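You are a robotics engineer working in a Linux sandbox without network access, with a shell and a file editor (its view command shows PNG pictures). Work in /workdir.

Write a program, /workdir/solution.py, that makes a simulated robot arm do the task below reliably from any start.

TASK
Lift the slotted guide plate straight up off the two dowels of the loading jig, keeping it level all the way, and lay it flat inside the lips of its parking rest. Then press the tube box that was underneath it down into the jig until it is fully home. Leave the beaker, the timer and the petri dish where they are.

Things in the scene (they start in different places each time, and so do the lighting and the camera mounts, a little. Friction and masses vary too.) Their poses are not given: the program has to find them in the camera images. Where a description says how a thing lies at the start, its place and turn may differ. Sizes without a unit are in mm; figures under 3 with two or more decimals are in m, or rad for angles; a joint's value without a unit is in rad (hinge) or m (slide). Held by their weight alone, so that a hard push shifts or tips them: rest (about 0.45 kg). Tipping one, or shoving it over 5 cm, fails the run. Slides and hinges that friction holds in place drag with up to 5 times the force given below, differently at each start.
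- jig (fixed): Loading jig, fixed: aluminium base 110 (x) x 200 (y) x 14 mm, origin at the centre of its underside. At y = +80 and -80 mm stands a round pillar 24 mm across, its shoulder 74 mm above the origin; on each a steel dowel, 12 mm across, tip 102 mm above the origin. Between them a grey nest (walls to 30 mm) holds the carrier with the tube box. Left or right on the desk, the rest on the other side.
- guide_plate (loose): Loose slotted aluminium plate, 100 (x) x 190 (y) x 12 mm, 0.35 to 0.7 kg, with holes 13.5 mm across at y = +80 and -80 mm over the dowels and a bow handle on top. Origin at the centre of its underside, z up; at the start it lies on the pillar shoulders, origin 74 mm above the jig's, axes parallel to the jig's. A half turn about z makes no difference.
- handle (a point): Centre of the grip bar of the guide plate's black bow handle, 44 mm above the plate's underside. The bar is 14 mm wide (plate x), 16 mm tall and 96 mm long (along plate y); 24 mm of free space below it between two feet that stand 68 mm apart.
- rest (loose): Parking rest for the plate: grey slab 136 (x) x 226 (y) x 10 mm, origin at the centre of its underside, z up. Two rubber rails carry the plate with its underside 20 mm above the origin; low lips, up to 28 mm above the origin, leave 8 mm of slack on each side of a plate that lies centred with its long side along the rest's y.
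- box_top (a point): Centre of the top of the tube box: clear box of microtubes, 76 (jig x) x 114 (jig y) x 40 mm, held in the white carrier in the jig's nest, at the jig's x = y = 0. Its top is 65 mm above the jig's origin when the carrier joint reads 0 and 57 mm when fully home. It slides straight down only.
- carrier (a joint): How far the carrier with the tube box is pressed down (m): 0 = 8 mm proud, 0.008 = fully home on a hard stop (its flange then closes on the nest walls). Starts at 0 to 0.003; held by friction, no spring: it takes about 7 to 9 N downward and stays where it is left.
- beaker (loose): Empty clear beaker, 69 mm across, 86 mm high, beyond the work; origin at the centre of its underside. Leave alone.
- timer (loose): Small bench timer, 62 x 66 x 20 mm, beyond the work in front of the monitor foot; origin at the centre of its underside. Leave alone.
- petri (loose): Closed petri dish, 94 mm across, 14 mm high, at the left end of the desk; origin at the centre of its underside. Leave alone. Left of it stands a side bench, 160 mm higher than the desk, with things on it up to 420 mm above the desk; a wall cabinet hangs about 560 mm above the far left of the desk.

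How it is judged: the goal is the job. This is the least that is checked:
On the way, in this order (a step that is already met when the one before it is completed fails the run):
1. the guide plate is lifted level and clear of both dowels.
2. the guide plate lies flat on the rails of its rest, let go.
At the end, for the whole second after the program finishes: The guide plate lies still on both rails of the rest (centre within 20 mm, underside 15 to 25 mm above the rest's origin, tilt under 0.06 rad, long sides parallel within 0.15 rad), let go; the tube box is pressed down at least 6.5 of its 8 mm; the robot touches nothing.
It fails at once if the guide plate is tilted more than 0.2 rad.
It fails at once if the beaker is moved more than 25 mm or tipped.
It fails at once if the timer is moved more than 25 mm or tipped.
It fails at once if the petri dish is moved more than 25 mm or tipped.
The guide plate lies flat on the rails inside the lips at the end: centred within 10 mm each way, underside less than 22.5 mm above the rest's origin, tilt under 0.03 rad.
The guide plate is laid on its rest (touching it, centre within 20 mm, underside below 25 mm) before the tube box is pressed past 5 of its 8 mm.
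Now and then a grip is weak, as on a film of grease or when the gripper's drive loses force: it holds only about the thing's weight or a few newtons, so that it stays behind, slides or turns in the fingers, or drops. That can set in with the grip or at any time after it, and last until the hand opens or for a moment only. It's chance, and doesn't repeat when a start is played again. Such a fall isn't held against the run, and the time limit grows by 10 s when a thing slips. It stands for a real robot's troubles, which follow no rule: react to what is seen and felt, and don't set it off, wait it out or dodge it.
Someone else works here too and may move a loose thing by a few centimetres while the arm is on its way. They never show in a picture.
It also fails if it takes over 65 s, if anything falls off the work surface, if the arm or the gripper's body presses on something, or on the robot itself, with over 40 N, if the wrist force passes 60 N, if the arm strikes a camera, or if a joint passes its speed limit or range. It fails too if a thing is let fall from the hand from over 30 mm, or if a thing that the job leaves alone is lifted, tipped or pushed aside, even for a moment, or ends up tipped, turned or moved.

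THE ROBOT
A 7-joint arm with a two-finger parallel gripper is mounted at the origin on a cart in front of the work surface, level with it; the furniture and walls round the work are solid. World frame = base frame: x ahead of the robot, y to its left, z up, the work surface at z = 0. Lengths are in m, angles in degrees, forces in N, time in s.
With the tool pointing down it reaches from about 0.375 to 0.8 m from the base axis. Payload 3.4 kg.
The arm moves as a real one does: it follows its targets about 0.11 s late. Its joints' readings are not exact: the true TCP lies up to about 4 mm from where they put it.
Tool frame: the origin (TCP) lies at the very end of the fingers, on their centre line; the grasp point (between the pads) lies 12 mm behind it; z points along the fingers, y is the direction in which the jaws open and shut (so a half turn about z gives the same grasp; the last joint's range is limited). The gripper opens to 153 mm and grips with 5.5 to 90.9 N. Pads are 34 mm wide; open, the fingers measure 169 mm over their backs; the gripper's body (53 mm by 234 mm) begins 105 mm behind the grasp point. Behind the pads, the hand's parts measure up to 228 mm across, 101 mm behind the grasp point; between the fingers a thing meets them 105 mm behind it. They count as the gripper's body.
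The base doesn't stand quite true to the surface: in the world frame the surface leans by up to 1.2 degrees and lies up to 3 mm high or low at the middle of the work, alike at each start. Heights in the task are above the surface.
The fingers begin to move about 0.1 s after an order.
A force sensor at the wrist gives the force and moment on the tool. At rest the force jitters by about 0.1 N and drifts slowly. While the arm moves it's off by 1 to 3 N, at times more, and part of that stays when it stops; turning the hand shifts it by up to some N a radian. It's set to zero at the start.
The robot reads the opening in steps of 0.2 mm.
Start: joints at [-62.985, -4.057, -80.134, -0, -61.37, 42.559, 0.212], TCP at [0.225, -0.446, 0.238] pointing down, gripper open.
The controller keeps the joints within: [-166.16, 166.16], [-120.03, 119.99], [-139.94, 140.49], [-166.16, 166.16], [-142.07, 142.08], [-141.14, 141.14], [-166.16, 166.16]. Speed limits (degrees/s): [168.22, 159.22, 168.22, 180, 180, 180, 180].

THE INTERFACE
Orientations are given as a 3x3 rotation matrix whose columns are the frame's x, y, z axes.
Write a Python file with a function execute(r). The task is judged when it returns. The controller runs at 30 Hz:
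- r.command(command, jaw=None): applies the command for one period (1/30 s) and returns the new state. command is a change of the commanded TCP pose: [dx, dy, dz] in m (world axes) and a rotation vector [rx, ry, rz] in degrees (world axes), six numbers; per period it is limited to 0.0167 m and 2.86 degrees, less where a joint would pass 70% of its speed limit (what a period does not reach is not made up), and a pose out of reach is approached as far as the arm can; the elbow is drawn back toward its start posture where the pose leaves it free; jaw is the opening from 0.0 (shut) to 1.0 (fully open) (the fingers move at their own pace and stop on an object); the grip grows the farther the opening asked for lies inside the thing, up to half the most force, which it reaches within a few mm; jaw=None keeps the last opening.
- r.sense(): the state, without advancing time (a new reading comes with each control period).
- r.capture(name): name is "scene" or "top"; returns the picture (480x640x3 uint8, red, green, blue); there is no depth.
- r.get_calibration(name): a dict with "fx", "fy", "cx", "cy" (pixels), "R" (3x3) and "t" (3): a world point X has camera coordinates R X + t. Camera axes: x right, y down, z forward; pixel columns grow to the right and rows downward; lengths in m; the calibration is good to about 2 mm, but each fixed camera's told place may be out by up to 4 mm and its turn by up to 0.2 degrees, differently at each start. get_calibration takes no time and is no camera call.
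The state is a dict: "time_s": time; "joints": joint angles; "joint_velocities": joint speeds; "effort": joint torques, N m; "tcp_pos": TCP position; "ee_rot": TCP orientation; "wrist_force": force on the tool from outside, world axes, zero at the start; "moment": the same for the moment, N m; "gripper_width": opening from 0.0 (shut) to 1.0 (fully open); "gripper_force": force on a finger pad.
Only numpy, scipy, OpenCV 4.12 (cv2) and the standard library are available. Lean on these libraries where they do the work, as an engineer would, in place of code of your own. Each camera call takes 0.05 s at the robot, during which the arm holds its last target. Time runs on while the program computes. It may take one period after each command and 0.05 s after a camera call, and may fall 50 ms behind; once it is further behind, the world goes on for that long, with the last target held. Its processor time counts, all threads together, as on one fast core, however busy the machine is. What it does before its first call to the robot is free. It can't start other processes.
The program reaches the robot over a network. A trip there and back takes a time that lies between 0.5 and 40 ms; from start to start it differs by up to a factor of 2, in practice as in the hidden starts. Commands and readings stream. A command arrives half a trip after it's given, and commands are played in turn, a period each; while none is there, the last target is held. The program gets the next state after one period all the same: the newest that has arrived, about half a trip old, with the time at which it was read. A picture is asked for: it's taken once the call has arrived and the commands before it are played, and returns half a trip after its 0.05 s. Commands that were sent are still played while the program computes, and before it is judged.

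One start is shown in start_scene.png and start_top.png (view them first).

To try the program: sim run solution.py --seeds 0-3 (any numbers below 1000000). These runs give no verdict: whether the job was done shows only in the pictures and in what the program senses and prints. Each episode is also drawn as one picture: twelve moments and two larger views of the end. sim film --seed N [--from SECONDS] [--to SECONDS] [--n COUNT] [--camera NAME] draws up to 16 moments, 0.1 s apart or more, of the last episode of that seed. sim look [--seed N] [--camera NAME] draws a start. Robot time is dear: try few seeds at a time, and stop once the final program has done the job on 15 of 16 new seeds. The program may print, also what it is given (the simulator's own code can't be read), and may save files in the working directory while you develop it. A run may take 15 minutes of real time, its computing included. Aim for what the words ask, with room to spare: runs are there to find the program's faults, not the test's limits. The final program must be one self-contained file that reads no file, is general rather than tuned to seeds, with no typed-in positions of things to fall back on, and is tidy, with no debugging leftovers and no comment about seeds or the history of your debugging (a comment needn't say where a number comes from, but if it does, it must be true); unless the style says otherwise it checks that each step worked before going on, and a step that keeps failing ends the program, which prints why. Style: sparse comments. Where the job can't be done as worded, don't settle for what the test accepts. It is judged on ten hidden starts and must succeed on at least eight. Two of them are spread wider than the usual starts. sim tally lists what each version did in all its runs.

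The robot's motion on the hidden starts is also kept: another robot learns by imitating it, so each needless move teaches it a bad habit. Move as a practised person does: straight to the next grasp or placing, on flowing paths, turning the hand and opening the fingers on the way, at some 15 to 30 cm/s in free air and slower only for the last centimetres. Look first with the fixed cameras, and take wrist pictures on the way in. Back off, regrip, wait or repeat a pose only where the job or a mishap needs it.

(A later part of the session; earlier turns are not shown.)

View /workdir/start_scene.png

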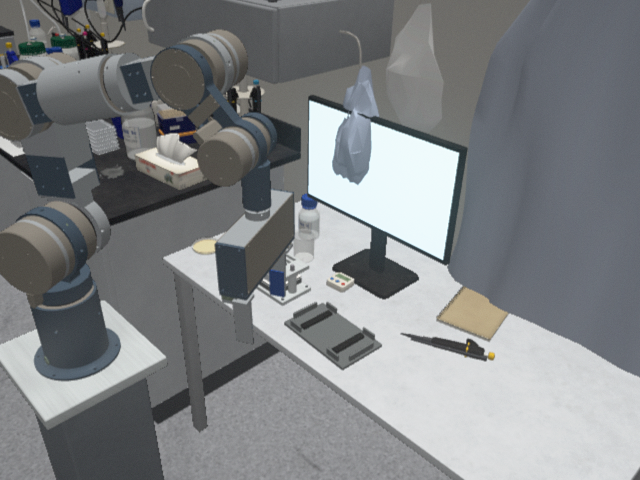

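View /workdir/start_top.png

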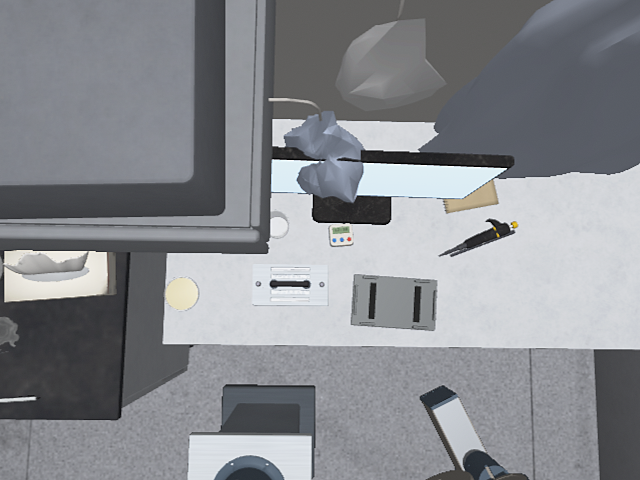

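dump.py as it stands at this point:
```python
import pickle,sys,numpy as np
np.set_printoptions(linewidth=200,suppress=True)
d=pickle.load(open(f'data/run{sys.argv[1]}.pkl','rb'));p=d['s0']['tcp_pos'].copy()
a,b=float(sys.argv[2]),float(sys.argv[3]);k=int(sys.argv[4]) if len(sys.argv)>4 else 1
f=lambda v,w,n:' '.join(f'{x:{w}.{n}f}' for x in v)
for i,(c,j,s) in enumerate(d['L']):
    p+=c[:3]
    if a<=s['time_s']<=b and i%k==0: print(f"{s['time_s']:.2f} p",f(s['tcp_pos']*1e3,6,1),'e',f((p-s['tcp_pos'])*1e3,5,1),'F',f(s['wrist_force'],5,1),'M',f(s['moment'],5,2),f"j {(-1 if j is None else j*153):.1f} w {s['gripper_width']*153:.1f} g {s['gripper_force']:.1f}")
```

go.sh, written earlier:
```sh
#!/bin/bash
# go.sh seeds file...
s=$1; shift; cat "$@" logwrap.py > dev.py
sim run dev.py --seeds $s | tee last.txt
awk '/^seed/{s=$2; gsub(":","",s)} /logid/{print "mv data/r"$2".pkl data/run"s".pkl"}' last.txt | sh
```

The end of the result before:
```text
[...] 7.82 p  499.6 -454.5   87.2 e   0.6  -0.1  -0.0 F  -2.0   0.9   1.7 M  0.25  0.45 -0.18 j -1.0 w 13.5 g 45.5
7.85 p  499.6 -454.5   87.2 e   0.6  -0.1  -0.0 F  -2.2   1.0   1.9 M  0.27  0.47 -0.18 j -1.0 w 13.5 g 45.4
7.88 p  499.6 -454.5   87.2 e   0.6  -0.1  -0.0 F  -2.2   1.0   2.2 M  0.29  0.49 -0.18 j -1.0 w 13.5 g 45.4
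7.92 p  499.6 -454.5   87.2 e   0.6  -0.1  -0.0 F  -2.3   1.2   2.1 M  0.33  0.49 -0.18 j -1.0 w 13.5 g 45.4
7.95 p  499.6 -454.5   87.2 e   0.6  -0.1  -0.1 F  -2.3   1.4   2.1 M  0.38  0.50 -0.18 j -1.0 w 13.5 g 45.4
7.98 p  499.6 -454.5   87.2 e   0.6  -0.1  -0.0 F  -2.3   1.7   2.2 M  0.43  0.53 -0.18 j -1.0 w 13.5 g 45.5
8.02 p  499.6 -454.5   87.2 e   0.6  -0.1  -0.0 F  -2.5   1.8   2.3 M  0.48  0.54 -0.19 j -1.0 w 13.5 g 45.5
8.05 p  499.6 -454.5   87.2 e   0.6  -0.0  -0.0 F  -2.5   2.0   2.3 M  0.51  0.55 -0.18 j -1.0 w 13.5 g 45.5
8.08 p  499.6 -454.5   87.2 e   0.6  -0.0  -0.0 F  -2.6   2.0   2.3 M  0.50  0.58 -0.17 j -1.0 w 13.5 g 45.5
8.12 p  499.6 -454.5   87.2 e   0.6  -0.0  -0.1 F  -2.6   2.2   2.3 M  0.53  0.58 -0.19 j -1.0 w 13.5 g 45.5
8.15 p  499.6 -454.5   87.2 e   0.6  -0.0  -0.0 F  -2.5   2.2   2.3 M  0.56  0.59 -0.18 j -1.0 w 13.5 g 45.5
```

```bash
cd /workdir; cat > arm.py <<'E'


DT = 1 / 30
STROKE = 153 * MM
BAR = 14 * MM
GRIP_HEIGHT = 24 * MM
HAND_DOWN = np.array([[0.0, 1, 0], [1, 0, 0], [0, 0, -1]])


def trajectory(points, start=0.0, end=0.0, cruise=0.27, accel=0.7):
    """One position per period along the smooth curve that the points span."""
    degree = min(2, len(points) - 1)
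    knots = np.r_[[0] * degree, np.linspace(0, 1, len(points) - degree + 1), [1] * degree]
    curve = BSpline(knots, np.array(points), degree)(np.linspace(0, 1, 240))
    s = np.r_[0, np.cumsum(np.linalg.norm(np.diff(curve, axis=0), axis=1) + 1e-9)]
    bend = np.linalg.norm(np.gradient(np.gradient(curve, s, axis=0), s, axis=0), axis=1)
    limit = np.minimum(cruise ** 2, accel / (bend + 1e-6))
    limit[[0, -1]] = start ** 2, end ** 2
    speed = np.sqrt((limit + 2 * accel * np.abs(s[:, None] - s)).min(axis=1))
    t = np.r_[0, np.cumsum(2 * np.diff(s) / (speed[1:] + speed[:-1]))]
    ticks = np.linspace(0, t[-1], int(t[-1] / DT) + 2)[1:]
    return np.column_stack([np.interp(ticks, t, axis) for axis in curve.T])


class Arm:
    def __init__(self, robot):
        self.robot = robot
        self.state = robot.sense()
        self.p, self.R = np.array(self.state["tcp_pos"]), np.array(self.state["ee_rot"])
        self.wrenches = [np.zeros(6)]
        self.zero = np.zeros(6)

    tcp = property(lambda self: np.asarray(self.state["tcp_pos"]))
    width = property(lambda self: self.state["gripper_width"] * STROKE)
    force = property(lambda self: (self.wrenches[-1] - self.zero)[:3])
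    moment = property(lambda self: (self.wrenches[-1] - self.zero)[3:])

    def tare(self):
        self.zero = np.mean(self.wrenches[-3:], axis=0)

    def look(self, name):
        return View(self.robot.capture(name), self.robot.get_calibration(name))

    def step(self, p=None, R=None, jaw=None):
        p, R = self.p if p is None else p, self.R if R is None else R
        rotation = Rotation.from_matrix(R @ self.R.T).as_rotvec(degrees=True)
        self.state = self.robot.command(np.r_[p - self.p, rotation], None if jaw is None else jaw / STROKE)
        self.p, self.R = p, R
        self.wrenches.append(np.r_[self.state["wrist_force"], self.state["moment"]])

    def move(self, points, R=None, jaw=None, stop=lambda: False, **speeds):
        path, R0 = trajectory([self.p, *points], **speeds), self.R
        rotation = Rotation.from_matrix((R0 if R is None else R) @ R0.T).as_rotvec()
        for i, p in enumerate(path, 1):
            u = min(1.0, i / (0.7 * len(path)))
            self.step(p, turn(rotation * u * u * (3 - 2 * u)) @ R0, jaw)
            if stop():
                return False
        return True
E
cat > flow1.py <<'E'

def close_on_bar(arm):
    axis = arm.R[:, 1]
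    arm.tare()
    jaw = arm.width
    while jaw > BAR - 6*MM and arm.state["gripper_force"] < 0.3:
        jaw -= 0.036 * DT
        arm.step(jaw=jaw)
    gap = max(arm.width - BAR, 0)
    side = np.sign(arm.moment @ np.cross(arm.R[:, 2], axis))
    print('offset', side*gap/2*1e3, arm.force, arm.moment)
    start = arm.p
    if gap > 1.5*MM:
        for done in np.arange(min(gap,4*MM), gap + 1.6*MM, 1.6*MM).clip(max=gap):
            arm.step(start + side * axis * done / 2, jaw=BAR + gap - done + 1*MM)
    for _ in range(15):
        arm.step(jaw=0.0)
        if arm.state["gripper_force"] > 30: break

def execute(r):
    arm=Arm(r)
    v=arm.look('top'); arm.look('scene')
    ya=np.radians(np.arange(-30,31,6))
    P,q=refine([v],[HANDLE,DOWELS],search(v,[HANDLE],np.array([.54,-.25,.074]),(.16,.42),ya)[1])
    Q,q=refine([v],[SLAB,RAILS],search(v,[SLAB,RAILS],np.array([.54,-.25,0]),(.16,.42),ya)[1])
    g=P.p+GRIP_HEIGHT*UP
    arm.move([g+.09*UP,g+.02*UP,g],P.R@HAND_DOWN,44*MM)
    close_on_bar(arm)
    arm.look('top'); arm.look('scene')
    print('grip t',arm.state['time_s'])
    z0=arm.p[2]; sp=0
    while arm.p[2]<z0+.036:
        sp=min(sp+.25*DT,.07)
        arm.step(arm.p+DT*(sp*UP+.001*arm.force*[1,1,0]),turn(UP*arm.moment[2]*DT*.05)@arm.R)
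    off=(arm.p-g)*[1,1,0]
    e=Q.p+off+(GRIP_HEIGHT+.020)*UP
    top=z0+.07
    arm.move([np.r_[arm.p[:2],top-.01],np.r_[arm.p[:2],top],np.r_[e[:2],top],e+.045*UP],Q.R@HAND_DOWN,start=sp,end=.04)
    arm.look('top'); arm.look('scene')
    arm.step();arm.step();arm.step();print('weight',arm.force,arm.moment,arm.width);arm.tare()
    while arm.force[2]<3 and arm.p[2]>e[2]-.02:
        arm.step(arm.p-UP*DT*np.interp(arm.p[2]-e[2],[.005,.02],[.015,.045]))
    for i in range(3): arm.step()
    print('rest z',Q.p[:2],arm.tcp[2]-e[2],arm.force,arm.state['time_s'])
    for i in range(7): arm.step(jaw=44*MM)
    b=P.p+off-.009*UP
    arm.move([np.r_[arm.p[:2],.15],np.r_[b[:2],.15],b+.012*UP],P.R@HAND_DOWN,end=.02)
    arm.look('top'); arm.look('scene')
    arm.step(jaw=10*MM);arm.step();arm.step();arm.tare()
    print('press t',arm.state['time_s'])
    for i in range(100):
        arm.step(arm.p-UP*DT*min(.016,(50-arm.force[2])*.0004))
        if arm.force[2]>46: break
    print('box z',P.p[:2],arm.tcp[2]-.057)
    arm.move([arm.p+.06*UP])
E
./go.sh 0,1,7,14 vis.py arm.py flow1.py
```

```text
seed 0: stopped at 5.23 s: the arm or the gripper's body pressed on something with over 40 N (arm wrist1 on wall_cabinet_c0) (5.23 s, 0.07 s of it while the program computed)
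  peaks (forces smoothed over 0.04 s; joint_speed as a share of its limit): {'wrist_N': 5.64, 'joint_speed': 0.35}
  printed:
    offset -3.7395192936559827 [-0.83130347  0.47986032  2.61846292] [ 0.05935982  0.31403324 -0.01370131]
    grip t 4.0833
    logid 122564
seed 1: ran (14.31 s, 0.07 s of it while the program computed)
  peaks (forces smoothed over 0.04 s; joint_speed as a share of its limit): {'wrist_N': 48.39, 'joint_speed': 0.22}
  printed:
    offset 2.546239372138651 [1.28562295 0.86973894 2.77493132] [ 0.24875911 -0.38496234 -0.01084821]
    grip t 3.35
    weight [-0.49407766 -0.23355532 -4.40185762] [ 0.03572205 -0.02960604 -0.00140353] 0.013842047089601045
    rest z [ 0.47459511 -0.03046863] 0.006292740176560299 [-4.53637421 -0.28536472 24.43937401] 7.65
    press t 10.1
    box z [ 0.56008843 -0.36201555] -0.004213812309452315
    logid 470123
seed 7: stopped at 2.48 s: the arm or the gripper's body pressed on something with over 40 N (arm wrist1 on wall_cabinet_c0) (2.48 s, 0.07 s of it while the program computed)
  peaks (forces smoothed over 0.04 s; joint_speed as a share of its limit): {'wrist_N': 5.16, 'joint_speed': 0.3}
  printed:
    logid 226074
seed 14: stopped at 5.53 s: the arm or the gripper's body pressed on something with over 40 N (arm wrist2 on wall_cabinet_c0) (5.53 s, 0.07 s of it while the program computed)
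  peaks (forces smoothed over 0.04 s; joint_speed as a share of its limit): {'wrist_N': 15.32, 'joint_speed': 0.25}
  printed:
    offset 1.9098234139960741 [1.75856769 0.16926064 1.68190198] [ 0.0781591  -0.24463224 -0.01643522]
    grip t 3.3583
    logid 612085
seed 0 drawn, picture: /workdir/pics/film_21_0.png
seed 1 drawn, picture: /workdir/pics/film_21_1.png
seed 7 drawn, picture: /workdir/pics/film_21_7.png
seed 14 drawn, picture: /workdir/pics/film_21_14.png
4 run
```

View /workdir/pics/film_21_0.png

View /workdir/pics/film_21_1.png

```bash
cd /workdir; python3 dump.py 0 1.8 6 3; echo; python3 dump.py 7 1.9 3 2; echo;  python3 dump.py 14 4.9 6 2; python3 - <<'E'
import pickle,numpy as np
for s in (0,7,14):
    d=pickle.load(open(f'data/run{s}.pkl','rb'));st=d['L'][-1][2];print(st['joints'].round(1),st['tcp_pos'].round(3))
E
```

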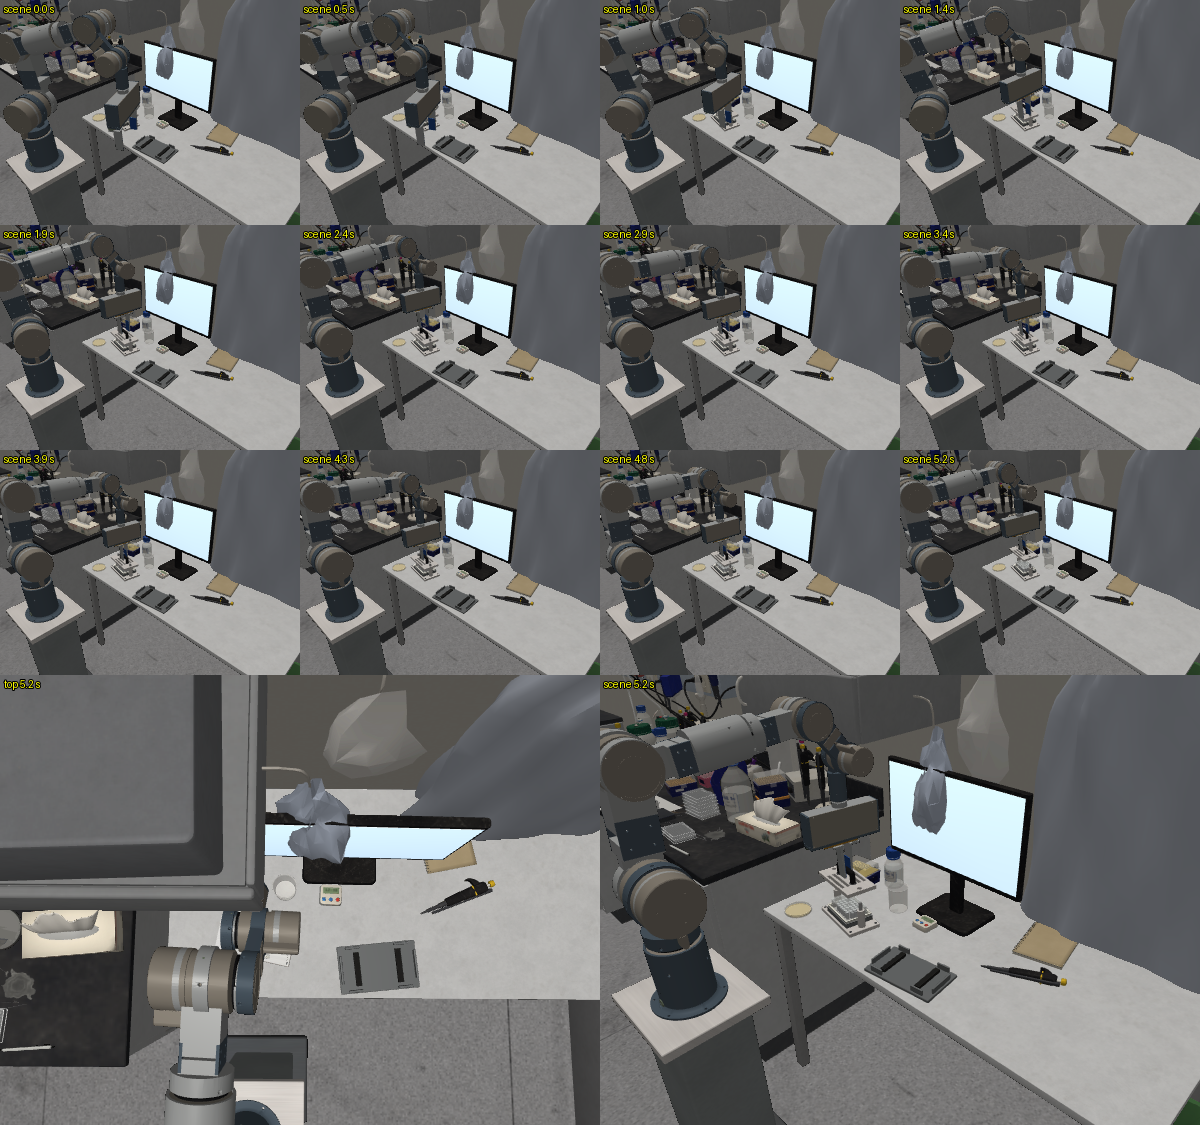

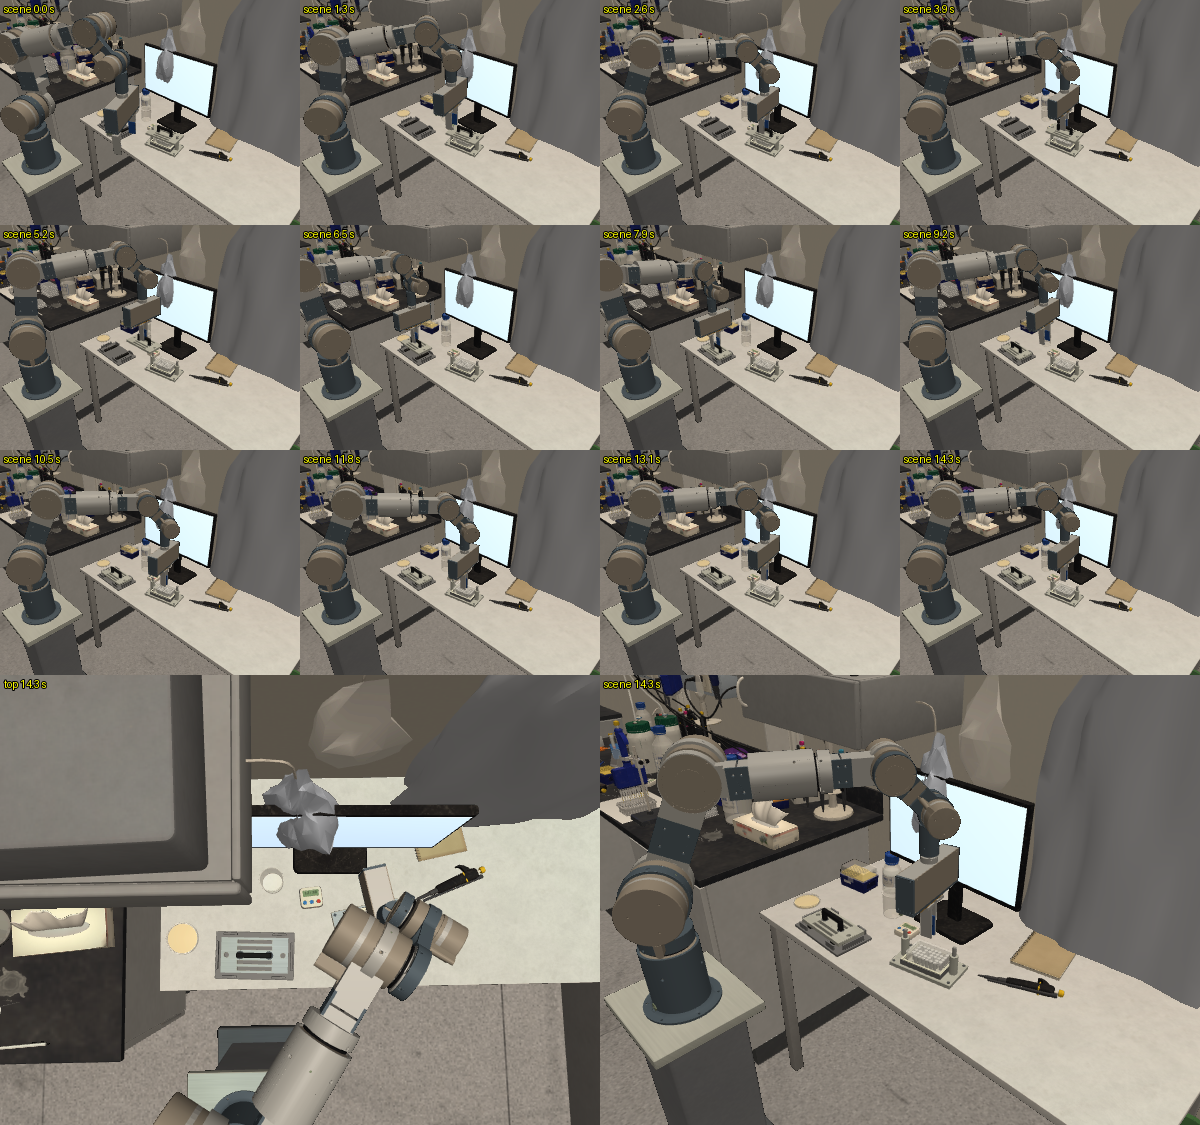

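```text
1.82 p  439.6 -164.6  198.5 e  17.9  21.6  -4.4 F   0.4  -0.1  -0.5 M -0.00 -0.02 -0.00 j 44.0 w 44.1 g 0.0
1.92 p  456.2 -143.7  194.6 e  17.4  21.7  -4.8 F   1.4  -0.4   0.3 M -0.01 -0.03 -0.00 j 44.0 w 44.1 g 0.0
2.02 p  472.2 -122.8  190.4 e  17.4  21.7  -5.3 F   0.7  -0.5   0.1 M -0.00 -0.02 -0.00 j 44.0 w 44.1 g 0.0
2.12 p  488.1 -101.9  185.8 e  17.3  21.6  -5.9 F   0.3  -0.6   0.6 M -0.01 -0.01 -0.00 j 44.0 w 44.1 g 0.0
2.22 p  504.1  -81.1  180.6 e  17.1  21.4  -6.9 F  -0.0  -0.9   0.3 M -0.01 -0.01 -0.00 j 44.0 w 44.1 g 0.0
2.32 p  519.8  -60.6  174.7 e  14.4  17.9  -7.5 F   0.8   0.7   0.9 M  0.02 -0.05  0.00 j 44.0 w 44.1 g 0.0
2.42 p  533.3  -43.0  167.9 e   9.5  11.4  -7.5 F   1.5   0.6   0.0 M  0.07 -0.08  0.01 j 44.0 w 44.1 g 0.0
2.52 p  542.0  -31.3  161.1 e   4.2   4.2  -7.0 F   1.4   0.5  -0.2 M  0.09 -0.11 -0.00 j 44.0 w 44.1 g 0.0
2.62 p  545.6  -26.8  154.5 e   0.7  -0.2  -9.6 F   1.2   0.4  -0.0 M  0.07 -0.06 -0.00 j 44.0 w 44.1 g 0.0
2.72 p  547.1  -27.0  146.5 e  -0.9   0.0 -17.7 F   1.0   0.3   0.5 M  0.00 -0.02  0.00 j 44.0 w 44.1 g 0.0
2.82 p  547.3  -27.7  131.8 e  -1.1   0.7 -20.1 F   1.2  -0.3   0.8 M -0.02 -0.05  0.00 j 44.0 w 44.1 g 0.0
2.92 p  544.6  -27.8  112.6 e   1.6   0.8 -11.2 F   1.3  -0.3  -1.2 M  0.00 -0.01  0.00 j 44.0 w 44.1 g 0.0
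3.02 p  542.4  -27.7   99.3 e   3.8   0.7  -1.3 F   0.1  -1.1  -1.2 M -0.00  0.00  0.00 j 44.0 w 44.1 g 0.0
3.12 p  543.5  -27.7   95.9 e   2.8   0.7   2.1 F   0.9  -0.4  -0.9 M -0.01 -0.02 -0.00 j 40.5 w 44.1 g 0.0
3.22 p  545.8  -27.8   97.6 e   0.4   0.8   0.4 F   0.8  -0.7   0.1 M -0.01 -0.03 -0.00 j 36.9 w 41.7 g 0.0
3.32 p  547.1  -27.7   99.0 e  -0.9   0.7  -1.0 F   0.9  -0.6   0.1 M -0.01 -0.02  0.01 j 33.3 w 38.2 g 0.0
3.42 p  547.2  -27.5   99.2 e  -1.0   0.5  -1.2 F   0.6  -0.4  -0.0 M -0.00 -0.01  0.00 j 29.7 w 34.7 g 0.0
3.52 p  547.1  -27.3   99.1 e  -0.9   0.3  -1.1 F   0.6  -0.3  -0.1 M -0.00 -0.01  0.00 j 26.1 w 31.0 g 0.0
3.62 p  546.8  -27.2   98.7 e  -0.6   0.2  -0.7 F   0.5  -0.4  -0.3 M -0.00 -0.01  0.01 j 22.5 w 27.5 g 0.0
3.72 p  546.6  -27.2   98.5 e  -0.3   0.2  -0.5 F   0.6  -0.3  -0.2 M -0.01 -0.01 -0.01 j 18.9 w 23.9 g 0.0
3.82 p  546.4  -27.2   98.4 e  -2.1   0.6  -0.4 F  -0.3  -0.1   1.4 M  0.05  0.31 -0.01 j 18.5 w 20.4 g 0.8
3.92 p  545.0  -26.9   98.3 e  -2.4   0.7  -0.3 F   0.3  -0.6  -1.3 M -0.04  0.14 -0.01 j 15.0 w 18.0 g 0.4
4.02 p  543.1  -26.4   98.1 e  -0.5   0.2  -0.1 F   0.3   0.0   0.0 M  0.01  0.02 -0.00 j 0.0 w 15.8 g 0.0
4.23 p  542.5  -26.3   98.1 e   0.2   0.1   0.2 F   1.3  -0.3  -2.6 M -0.01 -0.13  0.01 j -1.0 w 13.7 g 45.4
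4.33 p  542.4  -26.3   98.2 e   0.3   0.2   2.6 F   0.8  -0.2  -5.2 M  0.02 -0.03  0.00 j -1.0 w 13.7 g 45.4
4.43 p  541.8  -26.3   99.7 e   0.9   0.2   6.1 F   0.5  -0.1  -5.5 M  0.01 -0.01  0.00 j -1.0 w 13.7 g 45.4
4.53 p  541.7  -26.3  104.2 e   1.1   0.2   8.4 F   0.8   0.0  -5.7 M  0.02 -0.01  0.00 j -1.0 w 13.7 g 45.4
4.63 p  542.4  -26.2  111.8 e   0.3   0.3   7.8 F   0.9  -0.2  -5.1 M  0.01 -0.00  0.00 j -1.0 w 13.7 g 45.4
4.73 p  542.9  -26.2  119.9 e  -0.2   0.2   6.7 F   0.0  -0.9  -4.6 M -0.07  0.22 -0.05 j -1.0 w 13.7 g 45.4
4.83 p  543.4  -26.2  127.2 e  -0.7   0.2   6.5 F   1.1  -0.3  -4.9 M  0.02 -0.07 -0.00 j -1.0 w 13.7 g 45.4
4.93 p  543.1  -26.1  133.9 e  -0.3   0.2   8.3 F   1.1   0.1  -4.9 M  0.02 -0.02 -0.00 j -1.0 w 13.7 g 45.4
5.03 p  542.1  -26.1  141.8 e   0.7   0.1  13.3 F   0.9  -0.4  -6.0 M  0.01 -0.02 -0.00 j -1.0 w 13.7 g 45.4
5.13 p  542.2  -26.1  153.6 e   0.6   0.1   8.7 F  -0.5  -0.5  -5.3 M  0.02  0.06  0.00 j -1.0 w 13.7 g 45.4

1.95 p  458.1 -131.9  195.2 e  17.2  21.9  -4.6 F   0.9   0.5  -1.0 M -0.00  0.00  0.00 j 44.0 w 44.1 g 0.0
2.02 p  468.6 -117.7  192.5 e  17.2  21.9  -4.8 F   1.1  -0.3   0.1 M  0.00  0.00 -0.00 j 44.0 w 44.1 g 0.0
2.08 p  479.1 -103.5  189.7 e  17.2  21.8  -5.1 F   0.2  -0.5   0.1 M  0.00  0.00  0.00 j 44.0 w 44.1 g 0.0
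2.15 p  489.6  -89.4  186.8 e  17.2  21.8  -5.5 F   0.4  -0.3  -1.0 M  0.00  0.00 -0.00 j 44.0 w 44.1 g 0.0
2.22 p  500.1  -75.2  183.6 e  17.2  21.7  -6.0 F  -0.6  -0.4  -0.3 M  0.00  0.01  0.01 j 44.0 w 44.1 g 0.0
2.28 p  510.6  -61.2  180.2 e  17.0  21.5  -6.7 F  -0.5  -0.0   0.3 M  0.00  0.01  0.01 j 44.0 w 44.1 g 0.0
2.35 p  521.0  -47.2  176.4 e  15.7  19.8  -7.3 F  -0.1   0.3  -0.0 M  0.02 -0.00  0.01 j 44.0 w 44.1 g 0.0
2.42 p  530.9  -33.9  172.2 e  12.9  16.1  -7.4 F   0.6   0.9   0.3 M  0.06 -0.03  0.00 j 44.0 w 44.1 g 0.0

4.94 p  556.1 -253.4  166.6 e   5.2  28.0   1.2 F  -0.2  -0.0  -4.0 M -0.02 -0.01 -0.00 j -1.0 w 13.8 g 45.4
5.01 p  558.6 -235.2  167.1 e   5.2  27.6   0.9 F  -0.6  -0.2  -3.7 M  0.04 -0.00  0.00 j -1.0 w 13.8 g 45.4
5.08 p  561.1 -217.0  167.4 e   5.2  27.2   0.6 F   0.8  -0.3  -4.5 M  0.05 -0.01 -0.00 j -1.0 w 13.8 g 45.4
5.14 p  563.6 -199.0  167.5 e   5.2  27.0   0.4 F   0.7   0.1  -3.6 M  0.04 -0.01 -0.01 j -1.0 w 13.8 g 45.4
5.21 p  566.1 -181.1  167.6 e   5.2  26.9  -0.3 F  -0.4   0.3  -2.9 M  0.04 -0.00 -0.00 j -1.0 w 13.8 g 45.4
5.28 p  568.7 -163.4  167.3 e   5.1  26.9  -1.7 F  -0.2  -0.3  -3.8 M  0.04  0.00 -0.00 j -1.0 w 13.8 g 45.4
5.34 p  571.4 -145.7  166.5 e   4.8  26.9  -3.7 F  -0.0  -0.1  -3.6 M  0.04 -0.01  0.00 j -1.0 w 13.8 g 45.4
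5.41 p  574.1 -128.1  164.7 e   4.6  26.5  -6.2 F  -0.3   0.1  -3.1 M  0.05  0.00 -0.01 j -1.0 w 13.8 g 45.4
5.47 p  576.7 -110.7  161.5 e   4.3  25.7  -9.4 F  -0.5  -0.3  -3.1 M  0.06 -0.03 -0.00 j -1.0 w 13.8 g 45.4
[ -2.5   3.5 -82.   -0.  -56.2  38.2  98.6] [ 0.544 -0.026  0.161]
[ -2.8   2.  -82.3  -0.  -57.   38.5  86.9] [ 0.535 -0.028  0.17 ]
[ -9.8  10.8 -74.9  -0.  -53.2  41.2  74.4] [ 0.578 -0.102  0.159]
```

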